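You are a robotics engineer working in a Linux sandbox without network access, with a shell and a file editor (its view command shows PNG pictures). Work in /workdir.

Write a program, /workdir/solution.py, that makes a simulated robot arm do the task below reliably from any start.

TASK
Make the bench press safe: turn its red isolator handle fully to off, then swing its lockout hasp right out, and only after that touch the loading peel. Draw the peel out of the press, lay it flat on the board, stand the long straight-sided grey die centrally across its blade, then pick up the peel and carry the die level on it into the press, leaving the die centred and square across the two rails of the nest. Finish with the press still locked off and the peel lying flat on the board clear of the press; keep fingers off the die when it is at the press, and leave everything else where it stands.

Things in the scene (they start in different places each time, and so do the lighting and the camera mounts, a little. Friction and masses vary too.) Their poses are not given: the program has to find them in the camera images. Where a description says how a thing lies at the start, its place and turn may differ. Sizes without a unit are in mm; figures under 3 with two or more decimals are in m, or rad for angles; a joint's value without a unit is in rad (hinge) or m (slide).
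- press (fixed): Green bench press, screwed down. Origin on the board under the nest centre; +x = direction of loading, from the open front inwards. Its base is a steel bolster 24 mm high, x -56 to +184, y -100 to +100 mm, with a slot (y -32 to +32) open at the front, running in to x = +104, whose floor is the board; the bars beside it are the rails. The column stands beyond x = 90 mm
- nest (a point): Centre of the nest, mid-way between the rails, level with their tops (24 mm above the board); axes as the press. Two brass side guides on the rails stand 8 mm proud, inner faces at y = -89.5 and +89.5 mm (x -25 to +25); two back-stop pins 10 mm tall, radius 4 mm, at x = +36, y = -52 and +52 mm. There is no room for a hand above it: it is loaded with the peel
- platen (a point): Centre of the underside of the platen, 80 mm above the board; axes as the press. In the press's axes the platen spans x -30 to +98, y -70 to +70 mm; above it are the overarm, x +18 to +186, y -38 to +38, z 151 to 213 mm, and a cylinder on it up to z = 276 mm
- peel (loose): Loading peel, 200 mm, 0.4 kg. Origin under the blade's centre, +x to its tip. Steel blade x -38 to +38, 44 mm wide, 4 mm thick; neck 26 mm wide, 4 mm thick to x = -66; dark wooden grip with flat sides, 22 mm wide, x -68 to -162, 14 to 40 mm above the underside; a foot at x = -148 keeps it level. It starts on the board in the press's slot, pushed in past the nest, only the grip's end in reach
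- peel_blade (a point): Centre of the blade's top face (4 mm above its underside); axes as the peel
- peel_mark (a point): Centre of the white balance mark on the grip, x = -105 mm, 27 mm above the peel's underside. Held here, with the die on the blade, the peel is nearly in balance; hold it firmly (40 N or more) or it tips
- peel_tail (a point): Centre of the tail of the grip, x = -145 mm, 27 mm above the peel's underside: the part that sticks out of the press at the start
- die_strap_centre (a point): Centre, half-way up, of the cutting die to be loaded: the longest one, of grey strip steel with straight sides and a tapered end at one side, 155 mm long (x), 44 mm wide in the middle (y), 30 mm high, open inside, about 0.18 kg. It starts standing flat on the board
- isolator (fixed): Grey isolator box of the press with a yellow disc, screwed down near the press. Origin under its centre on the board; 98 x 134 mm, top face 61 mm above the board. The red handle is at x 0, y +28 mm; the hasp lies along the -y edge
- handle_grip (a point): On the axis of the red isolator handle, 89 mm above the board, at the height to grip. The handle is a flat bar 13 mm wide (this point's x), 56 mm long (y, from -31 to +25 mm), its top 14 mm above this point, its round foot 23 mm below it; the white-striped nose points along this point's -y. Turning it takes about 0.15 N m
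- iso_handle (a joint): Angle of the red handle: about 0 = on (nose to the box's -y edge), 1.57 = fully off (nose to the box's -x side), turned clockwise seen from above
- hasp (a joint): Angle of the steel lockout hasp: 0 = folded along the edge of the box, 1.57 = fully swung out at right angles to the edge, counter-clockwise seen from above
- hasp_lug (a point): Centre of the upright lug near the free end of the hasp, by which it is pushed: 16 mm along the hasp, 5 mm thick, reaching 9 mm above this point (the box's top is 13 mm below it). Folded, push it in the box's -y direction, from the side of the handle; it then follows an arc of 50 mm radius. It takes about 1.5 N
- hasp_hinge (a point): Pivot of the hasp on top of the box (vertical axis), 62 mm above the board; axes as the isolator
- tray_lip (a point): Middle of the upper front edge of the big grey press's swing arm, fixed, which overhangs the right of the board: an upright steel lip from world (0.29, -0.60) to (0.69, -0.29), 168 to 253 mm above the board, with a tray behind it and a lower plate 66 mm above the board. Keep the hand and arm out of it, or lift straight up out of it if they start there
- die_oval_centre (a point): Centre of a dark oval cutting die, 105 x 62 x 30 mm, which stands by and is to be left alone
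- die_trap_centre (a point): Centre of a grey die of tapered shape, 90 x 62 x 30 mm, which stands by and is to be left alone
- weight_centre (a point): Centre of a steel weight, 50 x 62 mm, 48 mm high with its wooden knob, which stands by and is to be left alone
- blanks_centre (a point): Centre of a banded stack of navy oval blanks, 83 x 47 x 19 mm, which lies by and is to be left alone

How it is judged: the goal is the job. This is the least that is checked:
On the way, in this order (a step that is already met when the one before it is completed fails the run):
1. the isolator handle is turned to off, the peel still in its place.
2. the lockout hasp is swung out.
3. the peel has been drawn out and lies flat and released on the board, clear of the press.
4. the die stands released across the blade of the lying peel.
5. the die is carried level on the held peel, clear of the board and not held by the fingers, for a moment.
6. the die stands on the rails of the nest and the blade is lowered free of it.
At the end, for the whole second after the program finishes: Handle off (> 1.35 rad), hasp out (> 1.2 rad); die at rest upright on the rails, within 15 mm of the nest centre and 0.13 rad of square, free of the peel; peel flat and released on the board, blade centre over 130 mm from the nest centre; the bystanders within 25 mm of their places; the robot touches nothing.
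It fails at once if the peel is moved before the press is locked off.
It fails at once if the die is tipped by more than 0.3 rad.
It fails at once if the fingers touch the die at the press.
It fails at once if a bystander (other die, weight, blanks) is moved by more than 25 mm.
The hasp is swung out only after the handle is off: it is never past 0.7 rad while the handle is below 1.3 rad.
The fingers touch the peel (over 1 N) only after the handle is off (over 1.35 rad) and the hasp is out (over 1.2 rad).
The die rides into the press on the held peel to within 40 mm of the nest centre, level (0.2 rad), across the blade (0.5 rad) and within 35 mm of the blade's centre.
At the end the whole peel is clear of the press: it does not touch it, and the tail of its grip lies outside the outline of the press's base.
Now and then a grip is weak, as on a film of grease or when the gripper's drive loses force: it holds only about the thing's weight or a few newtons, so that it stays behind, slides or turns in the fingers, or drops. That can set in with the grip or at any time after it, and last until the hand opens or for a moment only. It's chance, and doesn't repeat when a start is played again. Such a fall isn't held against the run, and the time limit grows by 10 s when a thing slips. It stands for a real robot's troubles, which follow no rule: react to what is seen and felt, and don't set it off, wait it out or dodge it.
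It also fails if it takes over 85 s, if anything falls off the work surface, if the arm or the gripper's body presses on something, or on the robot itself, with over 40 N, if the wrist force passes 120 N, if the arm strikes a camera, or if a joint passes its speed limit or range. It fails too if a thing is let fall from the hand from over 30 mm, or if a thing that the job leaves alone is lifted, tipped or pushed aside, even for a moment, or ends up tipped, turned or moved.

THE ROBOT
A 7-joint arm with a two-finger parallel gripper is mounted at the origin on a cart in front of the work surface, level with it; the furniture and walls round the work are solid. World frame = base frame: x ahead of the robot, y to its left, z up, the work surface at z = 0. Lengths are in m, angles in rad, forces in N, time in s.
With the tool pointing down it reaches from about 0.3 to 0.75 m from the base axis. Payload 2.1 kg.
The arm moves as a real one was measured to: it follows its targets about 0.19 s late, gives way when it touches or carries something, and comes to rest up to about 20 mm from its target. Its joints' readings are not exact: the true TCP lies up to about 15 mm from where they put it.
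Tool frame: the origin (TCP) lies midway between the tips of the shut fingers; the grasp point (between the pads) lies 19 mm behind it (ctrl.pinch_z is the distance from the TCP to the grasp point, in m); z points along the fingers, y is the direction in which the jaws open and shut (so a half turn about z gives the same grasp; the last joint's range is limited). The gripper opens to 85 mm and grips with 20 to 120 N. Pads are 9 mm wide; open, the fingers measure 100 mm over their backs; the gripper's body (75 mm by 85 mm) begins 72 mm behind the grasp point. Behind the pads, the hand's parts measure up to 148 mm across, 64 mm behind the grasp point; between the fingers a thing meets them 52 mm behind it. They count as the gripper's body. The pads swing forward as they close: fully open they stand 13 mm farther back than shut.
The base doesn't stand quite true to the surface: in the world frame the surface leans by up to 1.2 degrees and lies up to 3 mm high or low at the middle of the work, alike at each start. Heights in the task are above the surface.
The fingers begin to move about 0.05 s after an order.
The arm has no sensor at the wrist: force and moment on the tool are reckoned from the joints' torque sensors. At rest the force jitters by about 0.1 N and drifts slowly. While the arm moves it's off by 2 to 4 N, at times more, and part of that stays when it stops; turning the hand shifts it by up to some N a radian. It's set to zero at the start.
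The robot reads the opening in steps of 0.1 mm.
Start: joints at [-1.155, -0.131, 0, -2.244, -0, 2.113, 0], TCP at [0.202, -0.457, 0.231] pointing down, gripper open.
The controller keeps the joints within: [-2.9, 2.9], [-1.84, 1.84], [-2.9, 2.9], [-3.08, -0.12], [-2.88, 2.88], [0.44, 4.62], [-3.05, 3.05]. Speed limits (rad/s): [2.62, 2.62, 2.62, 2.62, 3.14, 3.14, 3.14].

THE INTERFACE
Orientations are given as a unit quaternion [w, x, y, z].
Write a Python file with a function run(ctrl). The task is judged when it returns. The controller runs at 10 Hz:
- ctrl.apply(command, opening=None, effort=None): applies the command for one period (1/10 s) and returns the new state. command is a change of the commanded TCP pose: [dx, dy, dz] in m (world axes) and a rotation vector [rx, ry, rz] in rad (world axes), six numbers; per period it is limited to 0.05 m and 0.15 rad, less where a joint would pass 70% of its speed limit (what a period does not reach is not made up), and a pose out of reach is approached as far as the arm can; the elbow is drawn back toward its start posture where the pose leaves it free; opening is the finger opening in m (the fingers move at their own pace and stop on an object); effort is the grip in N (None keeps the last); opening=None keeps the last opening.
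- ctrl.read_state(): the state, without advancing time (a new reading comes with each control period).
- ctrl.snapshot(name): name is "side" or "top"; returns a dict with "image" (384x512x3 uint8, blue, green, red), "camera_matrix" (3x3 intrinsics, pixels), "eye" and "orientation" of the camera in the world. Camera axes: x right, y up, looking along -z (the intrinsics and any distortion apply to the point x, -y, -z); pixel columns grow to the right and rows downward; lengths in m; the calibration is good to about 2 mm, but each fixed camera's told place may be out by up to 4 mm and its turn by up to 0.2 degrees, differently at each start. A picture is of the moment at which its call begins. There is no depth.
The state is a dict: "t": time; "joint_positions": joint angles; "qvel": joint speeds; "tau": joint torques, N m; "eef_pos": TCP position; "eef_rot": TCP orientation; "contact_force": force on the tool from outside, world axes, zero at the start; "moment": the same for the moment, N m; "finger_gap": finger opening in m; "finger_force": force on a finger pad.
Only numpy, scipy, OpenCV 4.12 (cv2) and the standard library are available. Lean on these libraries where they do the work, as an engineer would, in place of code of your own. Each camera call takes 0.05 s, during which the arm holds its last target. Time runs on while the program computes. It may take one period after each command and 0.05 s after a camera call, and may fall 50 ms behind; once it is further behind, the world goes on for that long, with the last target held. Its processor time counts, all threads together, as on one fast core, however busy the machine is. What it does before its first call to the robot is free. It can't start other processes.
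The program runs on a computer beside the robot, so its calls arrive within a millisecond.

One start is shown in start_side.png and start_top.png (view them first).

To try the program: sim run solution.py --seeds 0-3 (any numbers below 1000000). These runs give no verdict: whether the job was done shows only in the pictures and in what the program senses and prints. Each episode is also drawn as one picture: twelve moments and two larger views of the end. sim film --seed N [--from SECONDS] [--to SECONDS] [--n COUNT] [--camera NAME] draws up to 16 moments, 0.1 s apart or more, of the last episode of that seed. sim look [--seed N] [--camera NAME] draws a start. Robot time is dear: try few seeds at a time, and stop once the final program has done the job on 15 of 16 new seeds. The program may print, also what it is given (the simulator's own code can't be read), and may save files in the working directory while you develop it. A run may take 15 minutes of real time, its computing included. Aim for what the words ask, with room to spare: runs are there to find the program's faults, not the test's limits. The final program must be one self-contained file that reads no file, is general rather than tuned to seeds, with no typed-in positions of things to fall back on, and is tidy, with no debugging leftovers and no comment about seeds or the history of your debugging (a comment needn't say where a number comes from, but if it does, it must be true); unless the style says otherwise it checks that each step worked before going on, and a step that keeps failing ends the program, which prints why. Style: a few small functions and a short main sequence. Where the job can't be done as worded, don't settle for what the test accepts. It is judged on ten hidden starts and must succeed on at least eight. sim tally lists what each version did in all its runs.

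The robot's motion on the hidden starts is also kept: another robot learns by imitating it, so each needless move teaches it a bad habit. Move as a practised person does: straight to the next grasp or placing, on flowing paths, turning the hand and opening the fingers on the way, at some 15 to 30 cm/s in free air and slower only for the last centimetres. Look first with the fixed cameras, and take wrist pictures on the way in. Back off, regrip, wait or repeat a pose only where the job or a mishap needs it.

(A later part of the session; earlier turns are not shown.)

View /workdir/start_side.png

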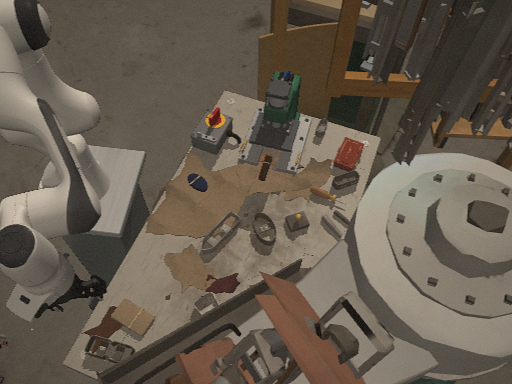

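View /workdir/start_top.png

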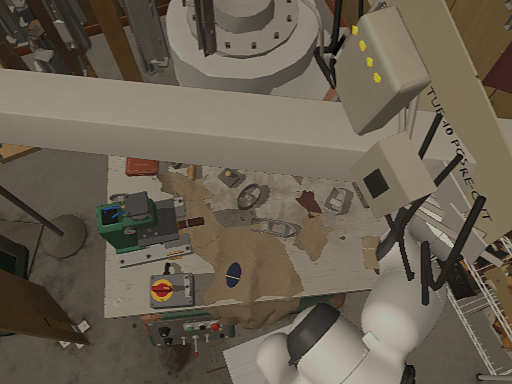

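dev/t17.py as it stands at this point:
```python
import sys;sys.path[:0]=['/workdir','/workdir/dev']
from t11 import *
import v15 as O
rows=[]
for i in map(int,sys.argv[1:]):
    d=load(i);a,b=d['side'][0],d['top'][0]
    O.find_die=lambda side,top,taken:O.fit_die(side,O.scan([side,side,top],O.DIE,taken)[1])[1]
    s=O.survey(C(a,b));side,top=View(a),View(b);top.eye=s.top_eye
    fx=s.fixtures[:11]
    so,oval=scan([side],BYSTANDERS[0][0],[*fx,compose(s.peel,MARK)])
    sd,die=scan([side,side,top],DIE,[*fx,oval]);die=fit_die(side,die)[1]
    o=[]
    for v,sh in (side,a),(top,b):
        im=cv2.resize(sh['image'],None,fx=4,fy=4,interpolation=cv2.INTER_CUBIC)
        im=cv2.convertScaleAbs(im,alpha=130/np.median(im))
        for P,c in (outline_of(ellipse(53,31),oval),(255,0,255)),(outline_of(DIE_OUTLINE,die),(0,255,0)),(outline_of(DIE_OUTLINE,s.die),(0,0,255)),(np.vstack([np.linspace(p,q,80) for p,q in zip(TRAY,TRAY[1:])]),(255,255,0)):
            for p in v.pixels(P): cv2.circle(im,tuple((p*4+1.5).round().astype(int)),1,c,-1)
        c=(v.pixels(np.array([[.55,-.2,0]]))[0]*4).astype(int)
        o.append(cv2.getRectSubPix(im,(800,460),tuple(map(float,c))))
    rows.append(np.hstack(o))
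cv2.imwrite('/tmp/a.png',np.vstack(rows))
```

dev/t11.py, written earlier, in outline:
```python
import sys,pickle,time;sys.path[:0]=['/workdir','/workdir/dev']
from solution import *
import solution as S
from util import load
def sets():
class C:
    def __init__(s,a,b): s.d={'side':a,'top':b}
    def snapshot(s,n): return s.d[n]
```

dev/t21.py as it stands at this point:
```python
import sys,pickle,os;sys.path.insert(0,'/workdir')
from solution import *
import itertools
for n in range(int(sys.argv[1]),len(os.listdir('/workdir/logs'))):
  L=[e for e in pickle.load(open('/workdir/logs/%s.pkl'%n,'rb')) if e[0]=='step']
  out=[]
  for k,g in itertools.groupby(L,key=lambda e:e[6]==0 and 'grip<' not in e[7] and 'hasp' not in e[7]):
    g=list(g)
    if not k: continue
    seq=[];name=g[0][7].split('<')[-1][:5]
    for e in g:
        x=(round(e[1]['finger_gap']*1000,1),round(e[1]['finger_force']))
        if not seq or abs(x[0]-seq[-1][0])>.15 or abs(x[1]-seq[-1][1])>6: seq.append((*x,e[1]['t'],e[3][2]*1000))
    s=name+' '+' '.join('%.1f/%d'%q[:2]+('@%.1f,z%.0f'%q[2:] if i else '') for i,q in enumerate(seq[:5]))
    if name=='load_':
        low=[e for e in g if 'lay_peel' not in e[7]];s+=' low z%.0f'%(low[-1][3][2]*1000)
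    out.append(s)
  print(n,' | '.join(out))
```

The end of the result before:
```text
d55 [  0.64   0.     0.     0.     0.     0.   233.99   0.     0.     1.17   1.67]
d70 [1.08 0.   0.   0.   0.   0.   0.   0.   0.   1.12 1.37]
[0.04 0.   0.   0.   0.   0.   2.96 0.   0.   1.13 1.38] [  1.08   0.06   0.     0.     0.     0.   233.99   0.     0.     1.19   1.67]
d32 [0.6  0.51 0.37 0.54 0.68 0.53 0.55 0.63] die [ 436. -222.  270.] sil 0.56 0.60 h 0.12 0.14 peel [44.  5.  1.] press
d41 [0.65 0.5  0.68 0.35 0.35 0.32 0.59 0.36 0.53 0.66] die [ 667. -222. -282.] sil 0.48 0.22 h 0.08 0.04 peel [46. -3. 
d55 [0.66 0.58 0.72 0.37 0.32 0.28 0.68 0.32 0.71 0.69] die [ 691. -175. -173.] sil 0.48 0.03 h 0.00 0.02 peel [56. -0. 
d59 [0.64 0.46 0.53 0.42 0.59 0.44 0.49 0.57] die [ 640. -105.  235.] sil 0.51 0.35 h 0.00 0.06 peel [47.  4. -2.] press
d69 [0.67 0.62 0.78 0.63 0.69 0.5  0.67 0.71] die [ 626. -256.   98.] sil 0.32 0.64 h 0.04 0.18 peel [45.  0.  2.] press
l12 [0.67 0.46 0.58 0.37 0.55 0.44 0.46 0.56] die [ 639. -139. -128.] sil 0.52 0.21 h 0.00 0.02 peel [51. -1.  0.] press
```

```bash
cd /workdir && sim run solution.py --seeds 304,413,427 2>&1 | tail -50
```

```text
seed 304: ran (42.93 s, 1.68 s of it while the program computed)
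  peaks (forces smoothed over 0.04 s; joint_speed as a share of its limit): {'wrist_N': 12.13, 'joint_speed': 0.46}
  printed:
      1.7 s  turn_handle
     10.0 s  swing_hasp
     15.1 s  draw_peel
     20.4 s  stand_die
     30.8 s  load_die
    done: the die is seen 4 mm off centre and 0.03 rad off square
seed 413: ran (40.68 s, 1.63 s of it while the program computed)
  peaks (forces smoothed over 0.04 s; joint_speed as a share of its limit): {'wrist_N': 12.18, 'joint_speed': 0.51}
  printed:
      1.6 s  turn_handle
     10.1 s  swing_hasp
     15.2 s  draw_peel
     20.5 s  stand_die
     28.8 s  load_die
    done: the die is seen 7 mm off centre and 0.00 rad off square
seed 427: ran (42.99 s, 1.34 s of it while the program computed)
  peaks (forces smoothed over 0.04 s; joint_speed as a share of its limit): {'wrist_N': 11.61, 'joint_speed': 0.46}
  printed:
      1.3 s  turn_handle
      9.7 s  swing_hasp
     14.9 s  draw_peel
     20.0 s  stand_die
     30.3 s  load_die
    done: the die is seen 4 mm off centre and 0.02 rad off square
seed 304 drawn, picture: /workdir/pics/film_116_304.png
seed 413 drawn, picture: /workdir/pics/film_116_413.png
seed 427 drawn, picture: /workdir/pics/film_116_427.png
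3 run
```

View /workdir/pics/film_116_304.png

```bash
cd /workdir && sim tally | tail -2; cat dev/filmends.py; md5sum solution.py
```

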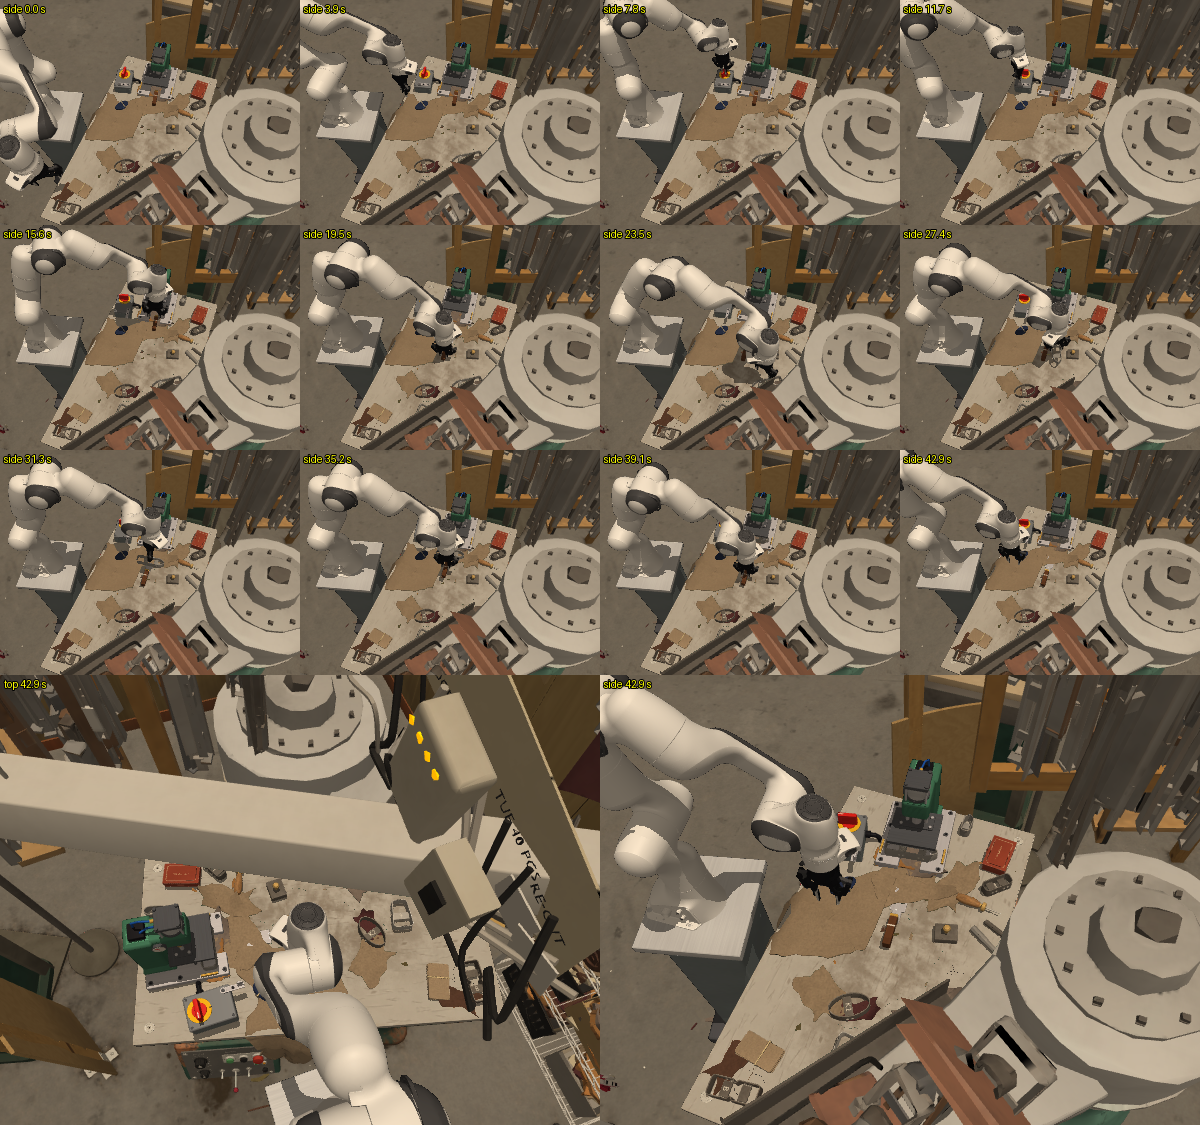

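```text
version 15, solution.py: 8 runs, on seeds 300-307; peak wrist force 14 N, highest fall 0 mm, largest shift of a thing to be left alone 0 mm
version 16, solution.py as it stands: 3 runs, on seeds 304,413,427; peak wrist force 12 N, highest fall 0 mm, largest shift of a thing to be left alone 0 mm
import sys,glob,os,cv2,numpy as np
ims=[]
for s in sys.argv[1:]:
    f=max(glob.glob('/workdir/pics/film_*_%s.png'%s),key=os.path.getmtime);im=cv2.imread(f)
    side=im[675:,600:];top=im[675:,:600]
    a=cv2.resize(side[90:330,190:430],(600,600),interpolation=cv2.INTER_CUBIC);b=cv2.resize(top[165:365,150:310],(480,600),interpolation=cv2.INTER_CUBIC)
    r=np.hstack([a,b[:,:400]]);cv2.putText(r,s,(5,25),0,.9,(0,255,0),2);ims.append(r)
ims+=[ims[0]*0]*(len(ims)%2)
cv2.imwrite('/tmp/a.png',np.vstack([np.hstack(ims[j:j+2]) for j in range(0,len(ims),2)]))
eae7dfb2ba173e92faca6b1443dae99d  solution.py
```

```bash
cd /workdir && sim run solution.py --seeds 500-503 2>&1 | grep -v drawn; python3 dev/filmends.py 500 501 502 503 413 427
```

View /tmp/a.png

```text
seed 500: ran (48.08 s, 1.93 s of it while the program computed)
  peaks (forces smoothed over 0.04 s; joint_speed as a share of its limit): {'wrist_N': 15.86, 'joint_speed': 0.47}
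  printed:
      1.3 s  turn_handle
      9.7 s  swing_hasp
     14.8 s  draw_peel
     20.1 s  stand_die
     23.9 s  look_again
     25.6 s  stand_die
     35.8 s  load_die
    done: the die is seen 3 mm off centre and 0.07 rad off square
seed 501: ran (2.64 s, 1.24 s of it while the program computed)
  peaks (forces smoothed over 0.04 s; joint_speed as a share of its limit): {'wrist_N': 0.08, 'joint_speed': 0.0}
  printed:
    stopped: cannot see the die
seed 502: ran (40.35 s, 1.5 s of it while the program computed)
  peaks (forces smoothed over 0.04 s; joint_speed as a share of its limit): {'wrist_N': 12.83, 'joint_speed': 0.53}
  printed:
      1.5 s  turn_handle
      9.9 s  swing_hasp
     15.0 s  draw_peel
     20.4 s  stand_die
     28.3 s  load_die
    done: the die is seen 4 mm off centre and 0.04 rad off square
seed 503: ran (43.03 s, 1.27 s of it while the program computed)
  peaks (forces smoothed over 0.04 s; joint_speed as a share of its limit): {'wrist_N': 12.77, 'joint_speed': 0.45}
  printed:
      1.3 s  turn_handle
      9.7 s  swing_hasp
     14.9 s  draw_peel
     22.0 s  stand_die
     30.0 s  load_die
    done: the die is seen 2 mm off centre and 0.04 rad off square
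4 run
Traceback (most recent call last):
  File "/workdir/dev/filmends.py", line 4, in <module>
    f=max(glob.glob('/workdir/pics/film_*_%s.png'%s),key=os.path.getmtime);im=cv2.imread(f)
ValueError: max() iterable argument is empty
```

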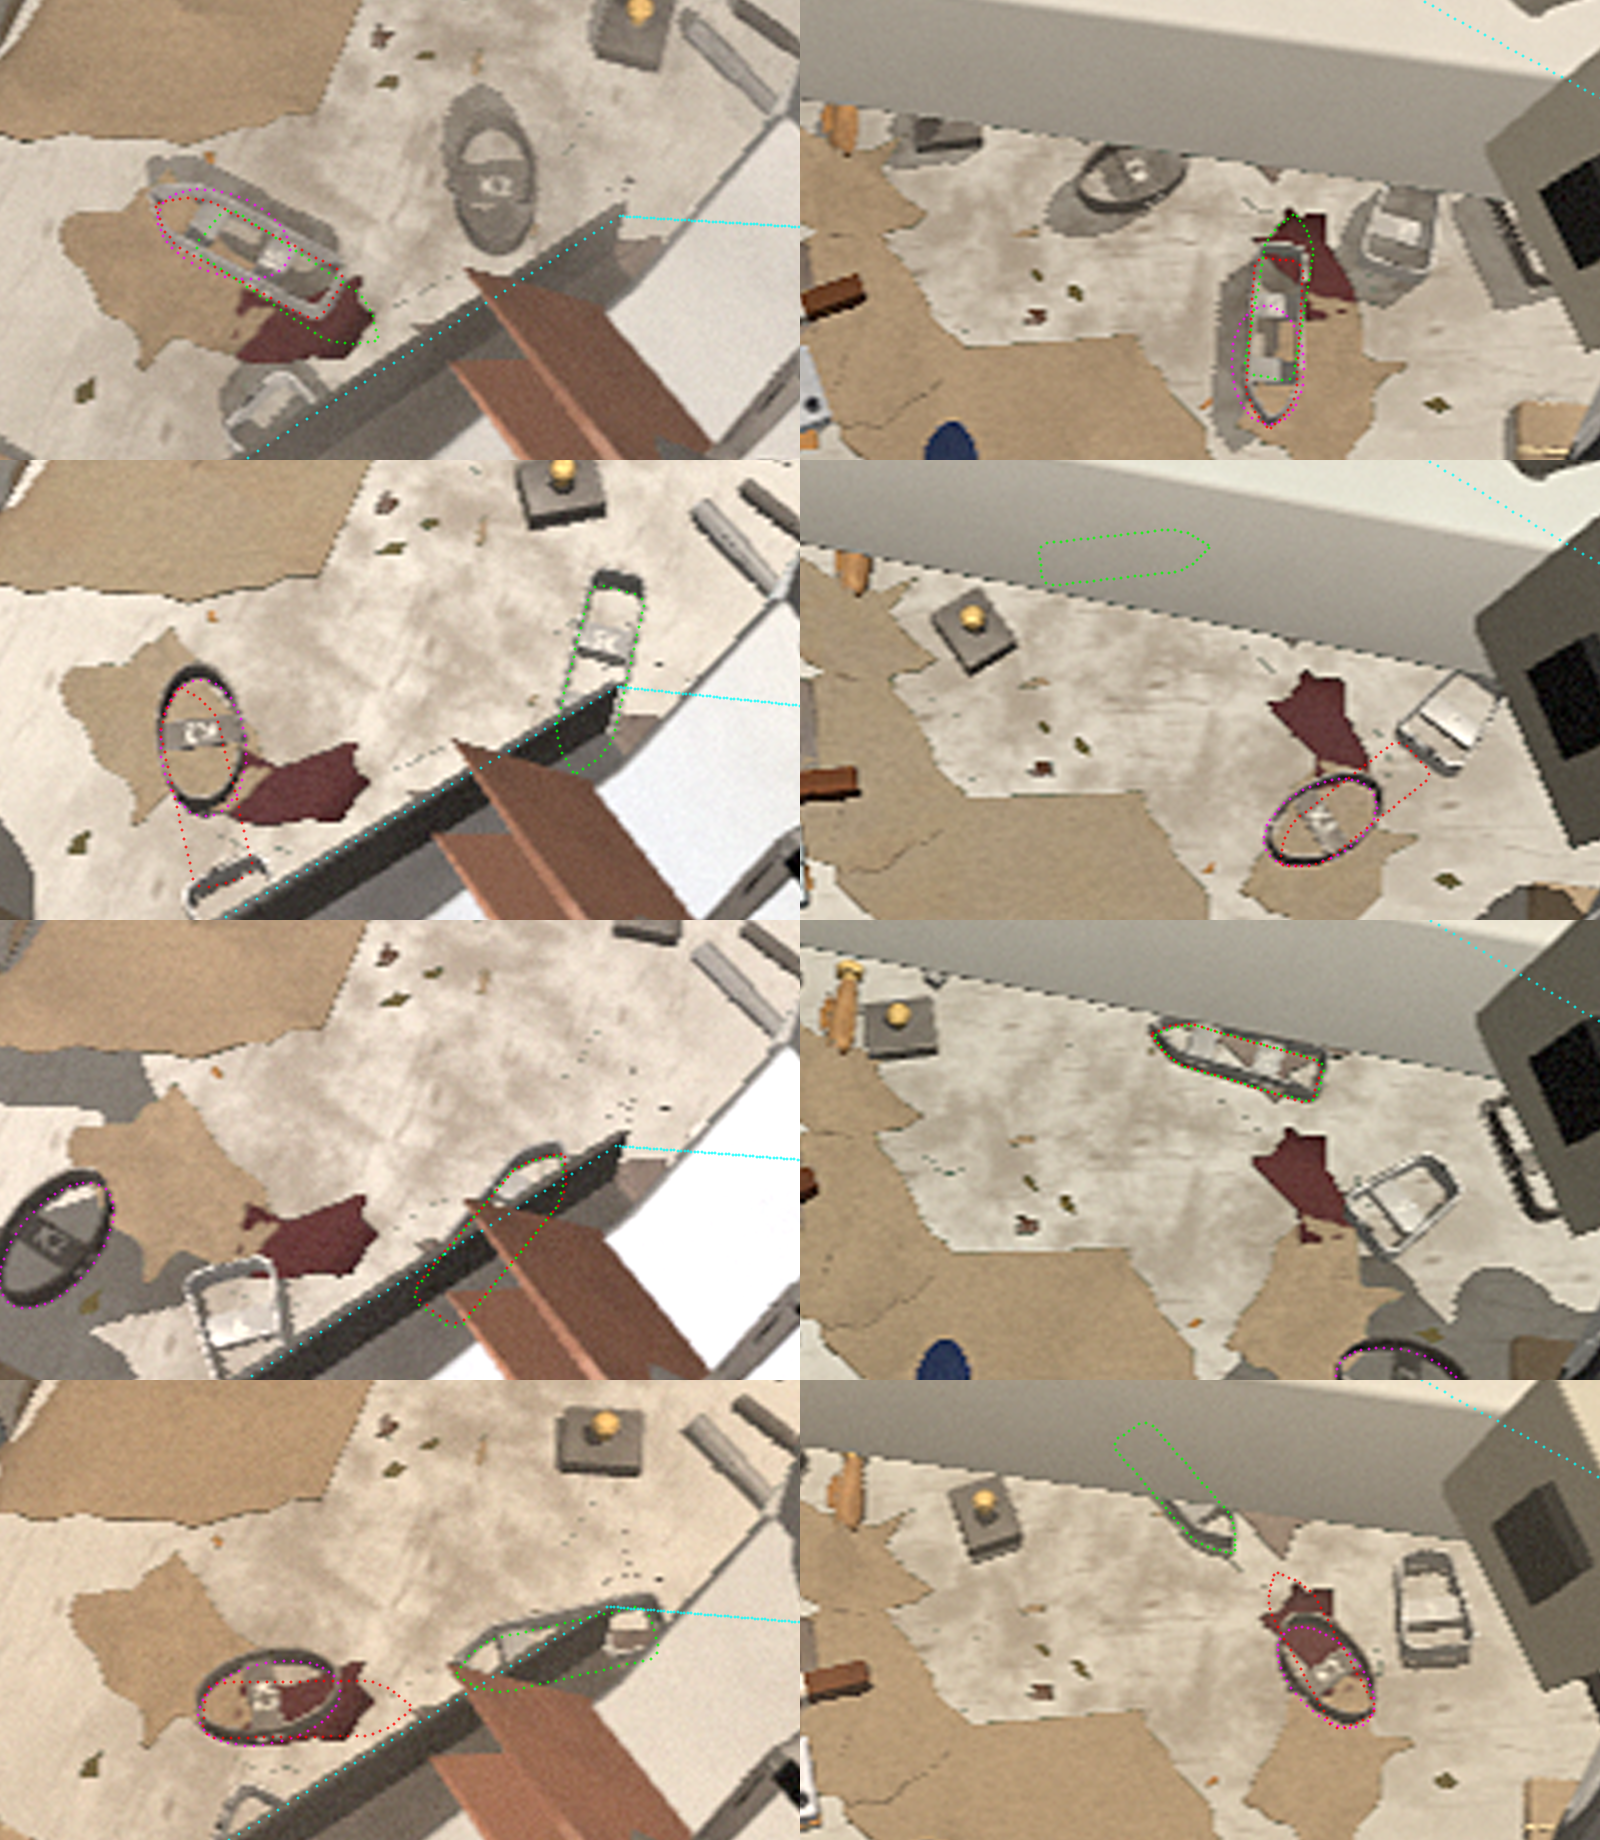

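```bash
cd /workdir && cat dev/grab2.py; ls data | wc -l; sim run dev/grab2.py --seeds 500 | tail -3;  sim run dev/grab2.py --seeds 501 | tail -3; ls -t data | head -3; sed -i 's/,72)/,len(__import__("glob").glob("\/workdir\/data\/s*.pkl")))/' dev/t11.py; OMP_NUM_THREADS=1 python3 dev/t17.py 72 73; sim film --seed 500 --from 20 --to 30 --n 16
```

View /tmp/a.png

```text
import pickle, os
def run(ctrl):
    d={'side':[ctrl.snapshot('side')],'top':[ctrl.snapshot('top')]}
    n=20
    while True:
        try: f=open('/workdir/data/s%d.pkl'%n,'xb'); break
        except FileExistsError: n+=1
    pickle.dump(d,f); f.close(); print('data',n)
73
  printed:
    data 72
1 run
  printed:
    data 73
1 run
s73.pkl
s72.pkl
s71.pkl
picture: /workdir/pics/part_4_500.png
Traceback (most recent call last):
  File "/workdir/dev/t17.py", line 11, in <module>
    sd,die=scan([side,side,top],DIE,[*fx,oval]);die=fit_die(side,die)[1]
                                                    ~~~~~~~^^^^^^^^^^
  File "/workdir/solution.py", line 322, in fit_die
    outlines = [(view, view.silhouette("steel", 0.4, walls, guess, 0.012)) for view in views]
                                                                                       ^^^^^
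TypeError: 'View' object is not iterable
```

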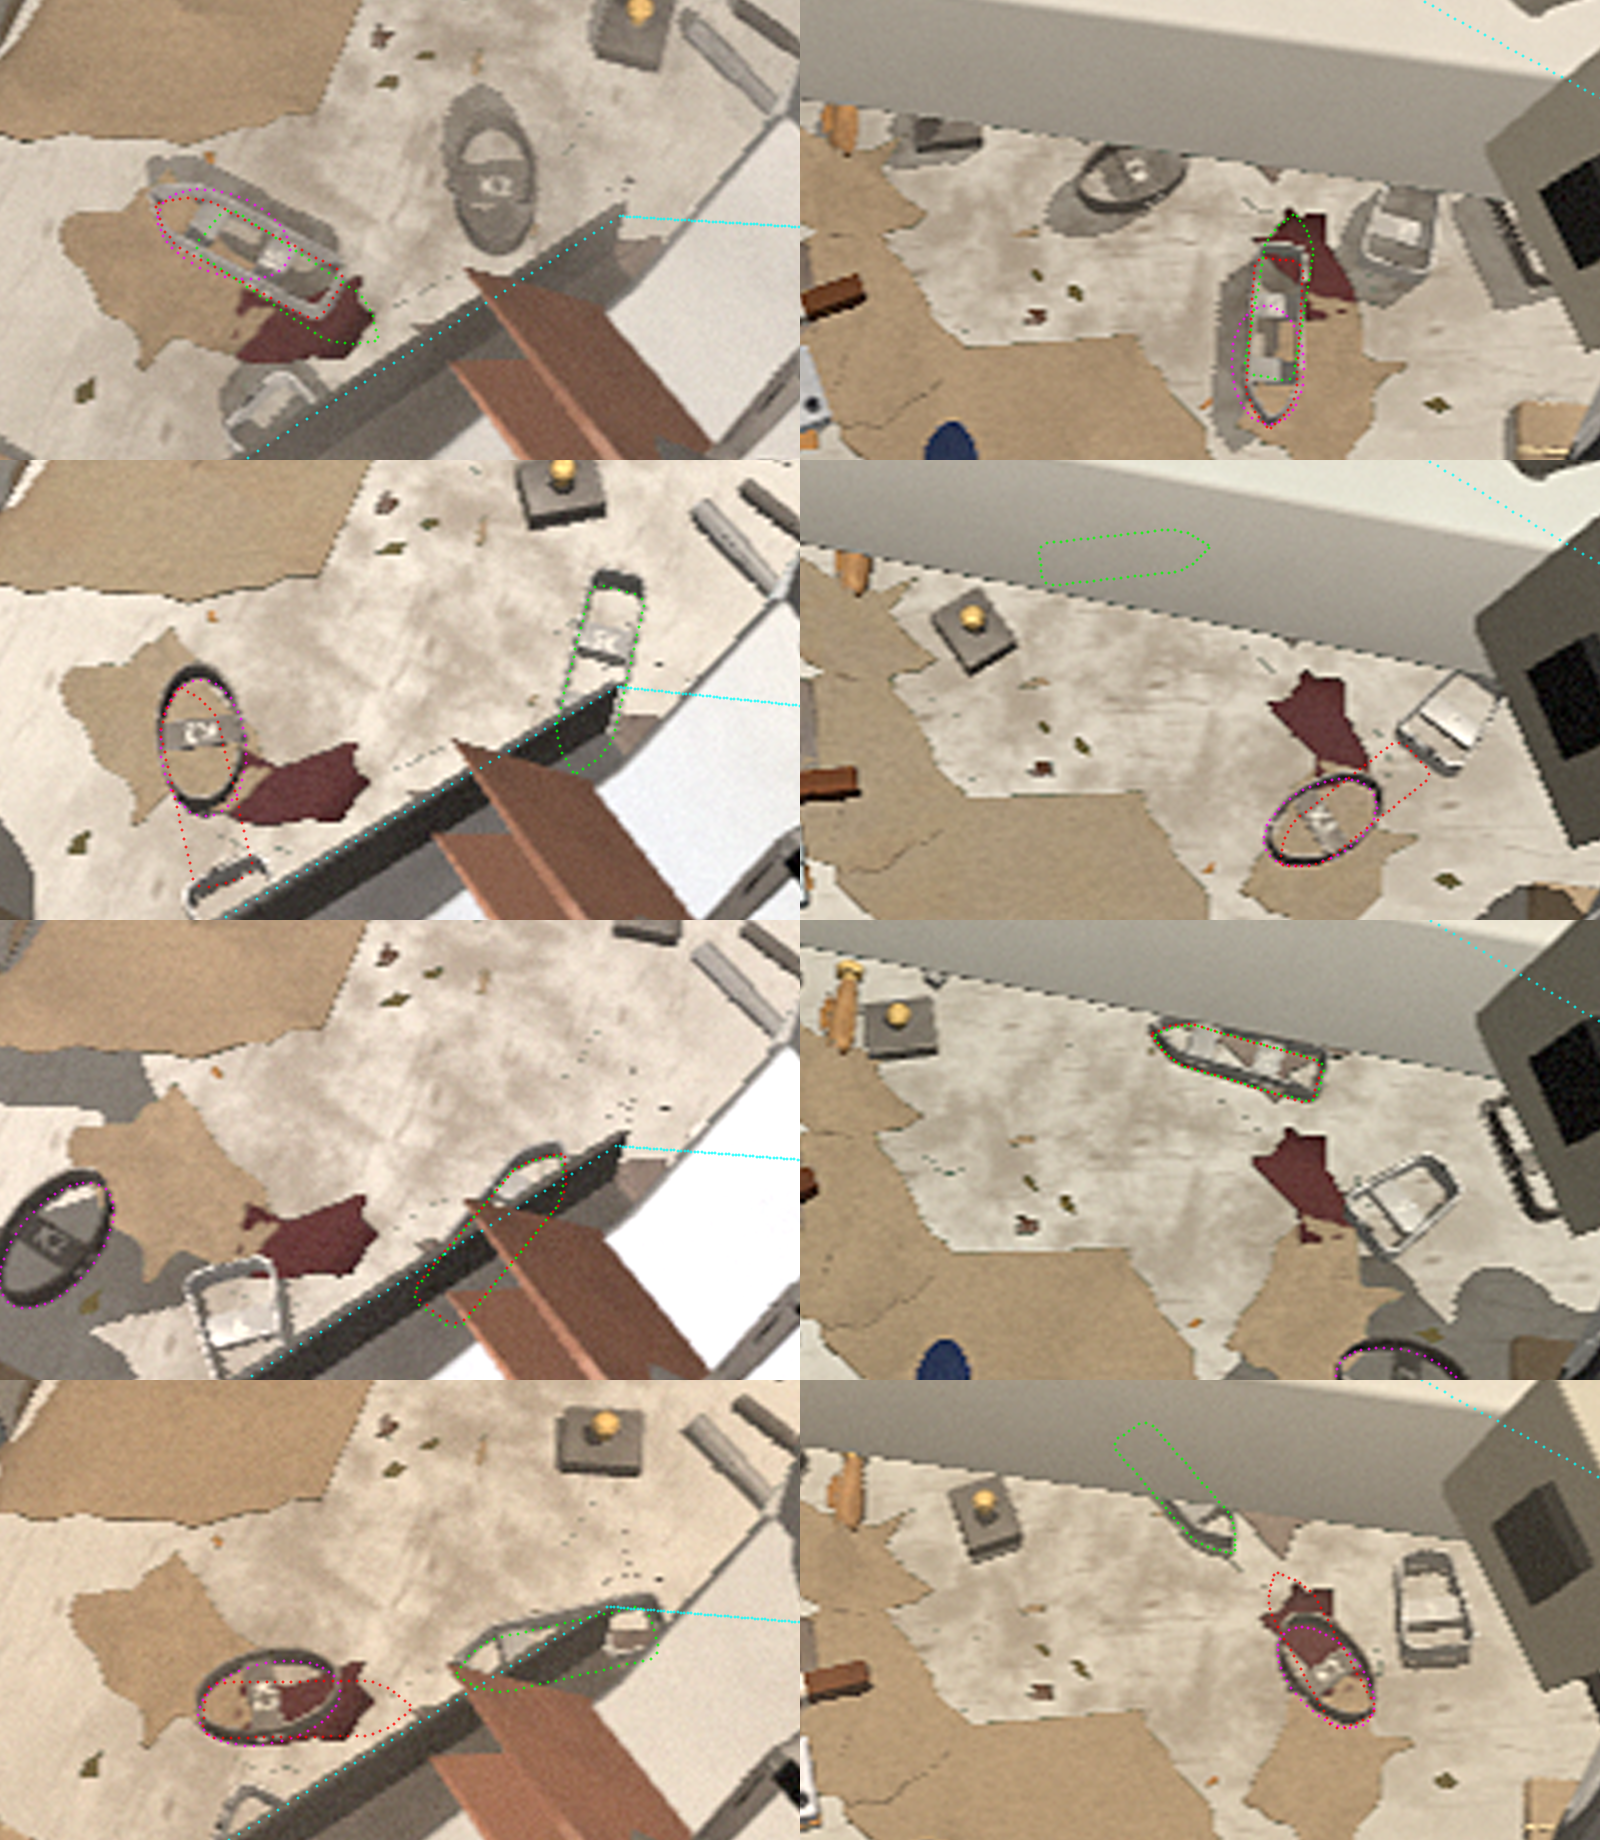

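```bash
cd /workdir && cat > dev/t17.py <<'E'
import sys;sys.path[:0]=['/workdir','/workdir/dev']
from t11 import *
rows=[]
def find(name,views,model,least,taken=()):
    s,p=scan(views,model,taken);print(name,'%.2f'%s,u(p));return p
S.find=find
for i in map(int,sys.argv[1:]):
    d=load(i);a,b=d['side'][0],d['top'][0]
    s=survey(C(a,b));side,top=View(a),View(b);top.eye=s.top_eye
    o=[]
    for v,sh in (side,a),(top,b):
        im=cv2.resize(sh['image'],None,fx=4,fy=4,interpolation=cv2.INTER_CUBIC)
        im=cv2.convertScaleAbs(im,alpha=120/np.median(im))
        for P,c in (s.clutter,(255,0,255)),(outline_of(DIE_OUTLINE,s.die),(0,255,0)),(np.vstack([np.linspace(p,q,80) for p,q in zip(TRAY,TRAY[1:])]),(255,255,0)):
            for p in v.pixels(P): cv2.circle(im,tuple((p*4+1.5).round().astype(int)),1,c,-1)
        c=(v.pixels(np.array([[.55,-.17,0]]))[0]*4).astype(int)
        o.append(cv2.getRectSubPix(im,(800,520),tuple(map(float,c))))
    rows.append(np.hstack(o))
cv2.imwrite('/tmp/c.png',np.vstack(rows))
E
OMP_NUM_THREADS=1 python3 dev/t17.py 72 73
```

View /tmp/c.png

View /workdir/pics/part_4_500.png

```text
isolator 0.53 [396. 279.  16.]
press 0.50 [589. 224. 153.]
peel 0.63 [589. 271. 155.]
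die 0.41 [ 426. -368.  -26.]
isolator 0.63 [376. 241.  -9.]
press 0.46 [592. 187. 153.]
peel 0.60 [598. 231. 151.]
die 0.23 [ 762. -152. -220.]
```

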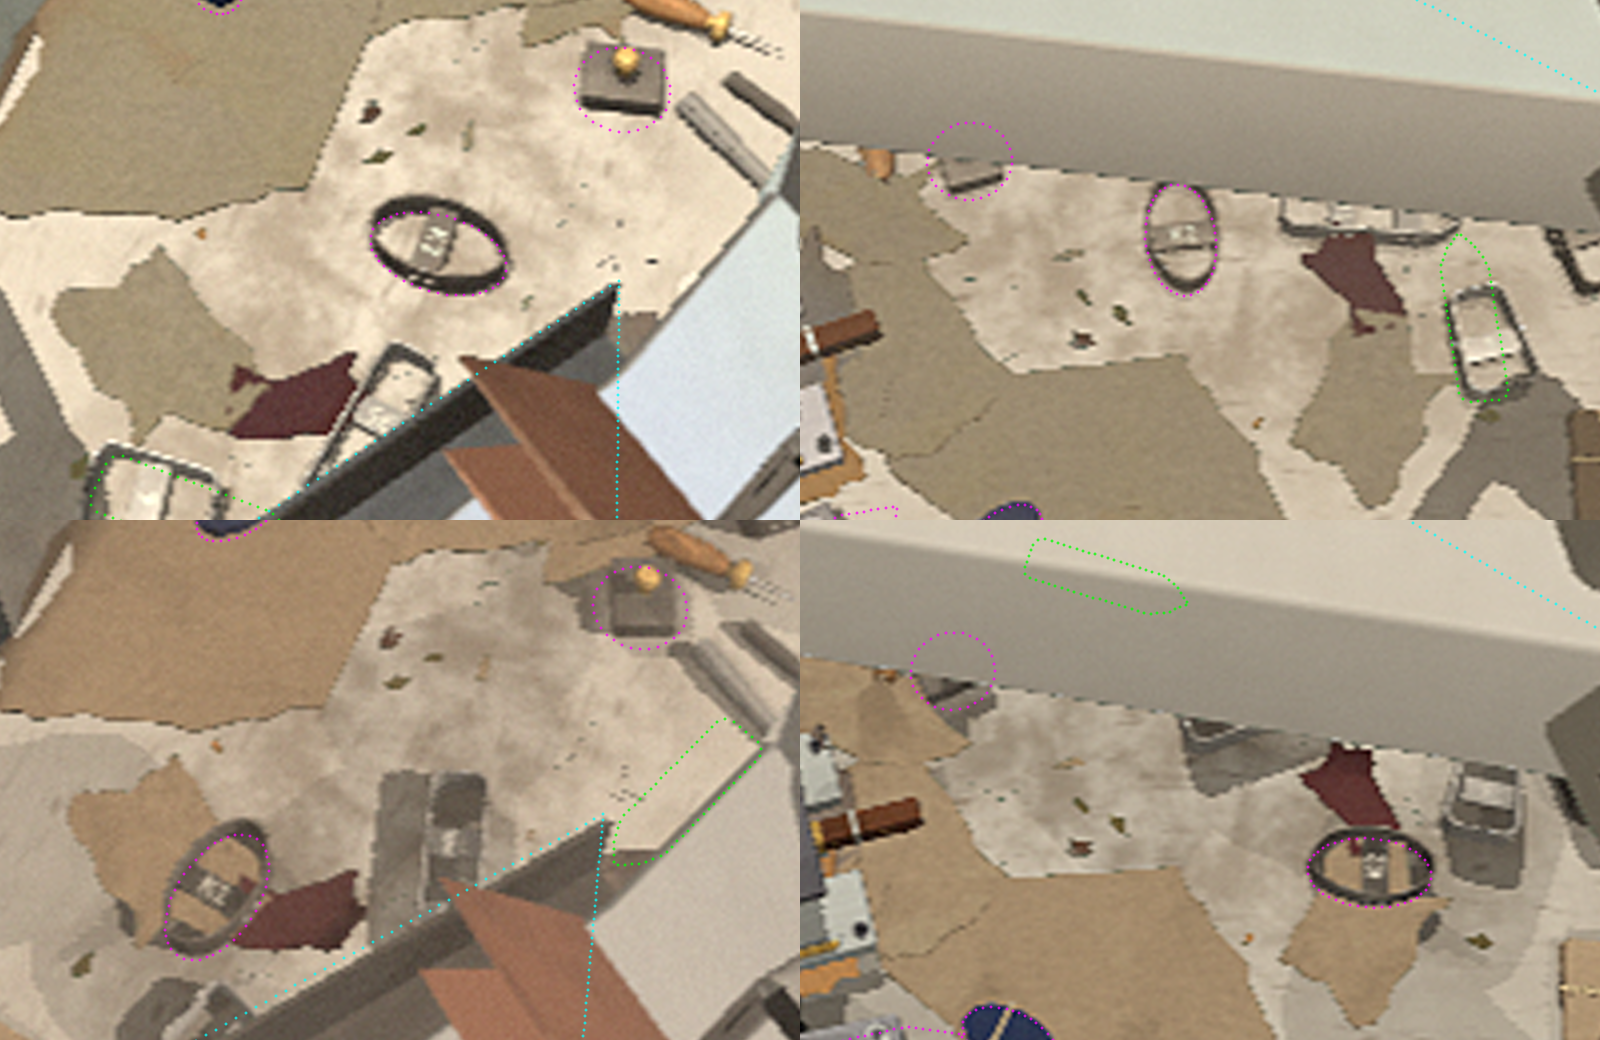

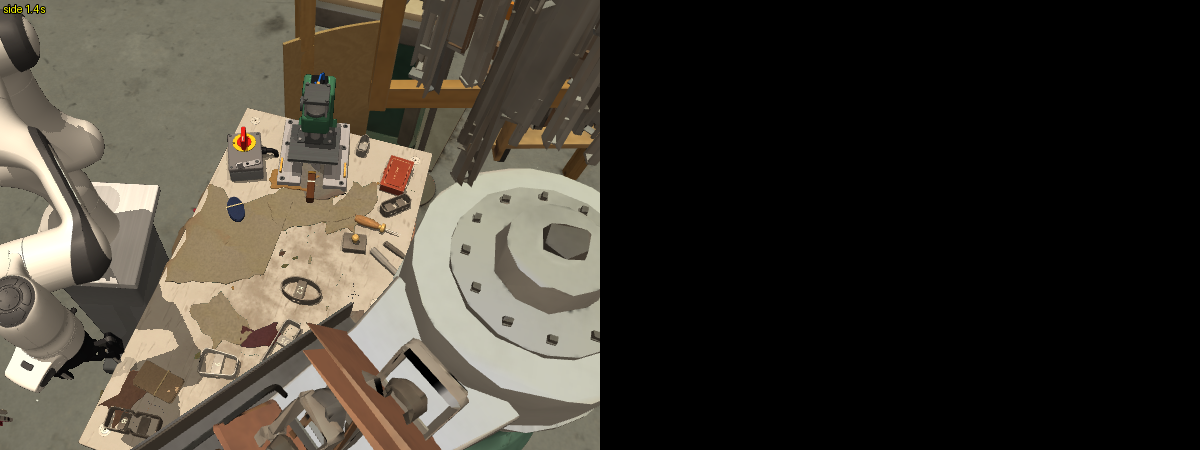

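```bash
cd /workdir && sim tally | tail -3; cat > dev/t21.py <<'E'
import sys;sys.path[:0]=['/workdir','/workdir/dev']
from t11 import *
R={r[0]:r for r in pickle.load(open('/tmp/R.pkl','rb'))}
rows=[]
for i,p in (73,mm(610,-230)),(72,mm(570,-290)),(32,None),(59,None),(11,None),(55,None),(48,None):
    p=R['d%d'%i][3] if p is None else p
    a=load(i)['side'][0];v=View(a);c=tuple(map(float,v.pixels(p[None,:3])[0]))
    f=lambda im:cv2.resize(cv2.getRectSubPix(im,(72,66),(round(c[0])+.5,round(c[1])+.5)),None,fx=4,fy=4,interpolation=cv2.INTER_NEAREST)
    im=f(a['image']);L=np.log(im.astype(np.float32)+10);b,g,r=cv2.split(L)
    n=lambda x,s:cv2.cvtColor(np.uint8(np.clip((x-np.median(x))*s+128,0,255)),cv2.COLOR_GRAY2BGR)
    rows.append(np.hstack([cv2.convertScaleAbs(im,alpha=150/np.median(im)),n(b+g+r,80),n(b-r,700),n(2*g-b-r,700)]))
cv2.imwrite('/tmp/c.png',np.vstack(rows))
E
python3 dev/t21.py
```

View /tmp/c.png

```text
version 14, dev/rec.py: 4 runs, on seeds 1,10,18,106; peak wrist force 14 N, highest fall 10 mm, largest shift of a thing to be left alone 0 mm
version 15, solution.py: 8 runs, on seeds 300-307; peak wrist force 14 N, highest fall 0 mm, largest shift of a thing to be left alone 0 mm
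version 16, solution.py as it stands: 7 runs, on seeds 304,413,427,500-503; peak wrist force 16 N, highest fall 2 mm, largest shift of a thing to be left alone 9 mm
```

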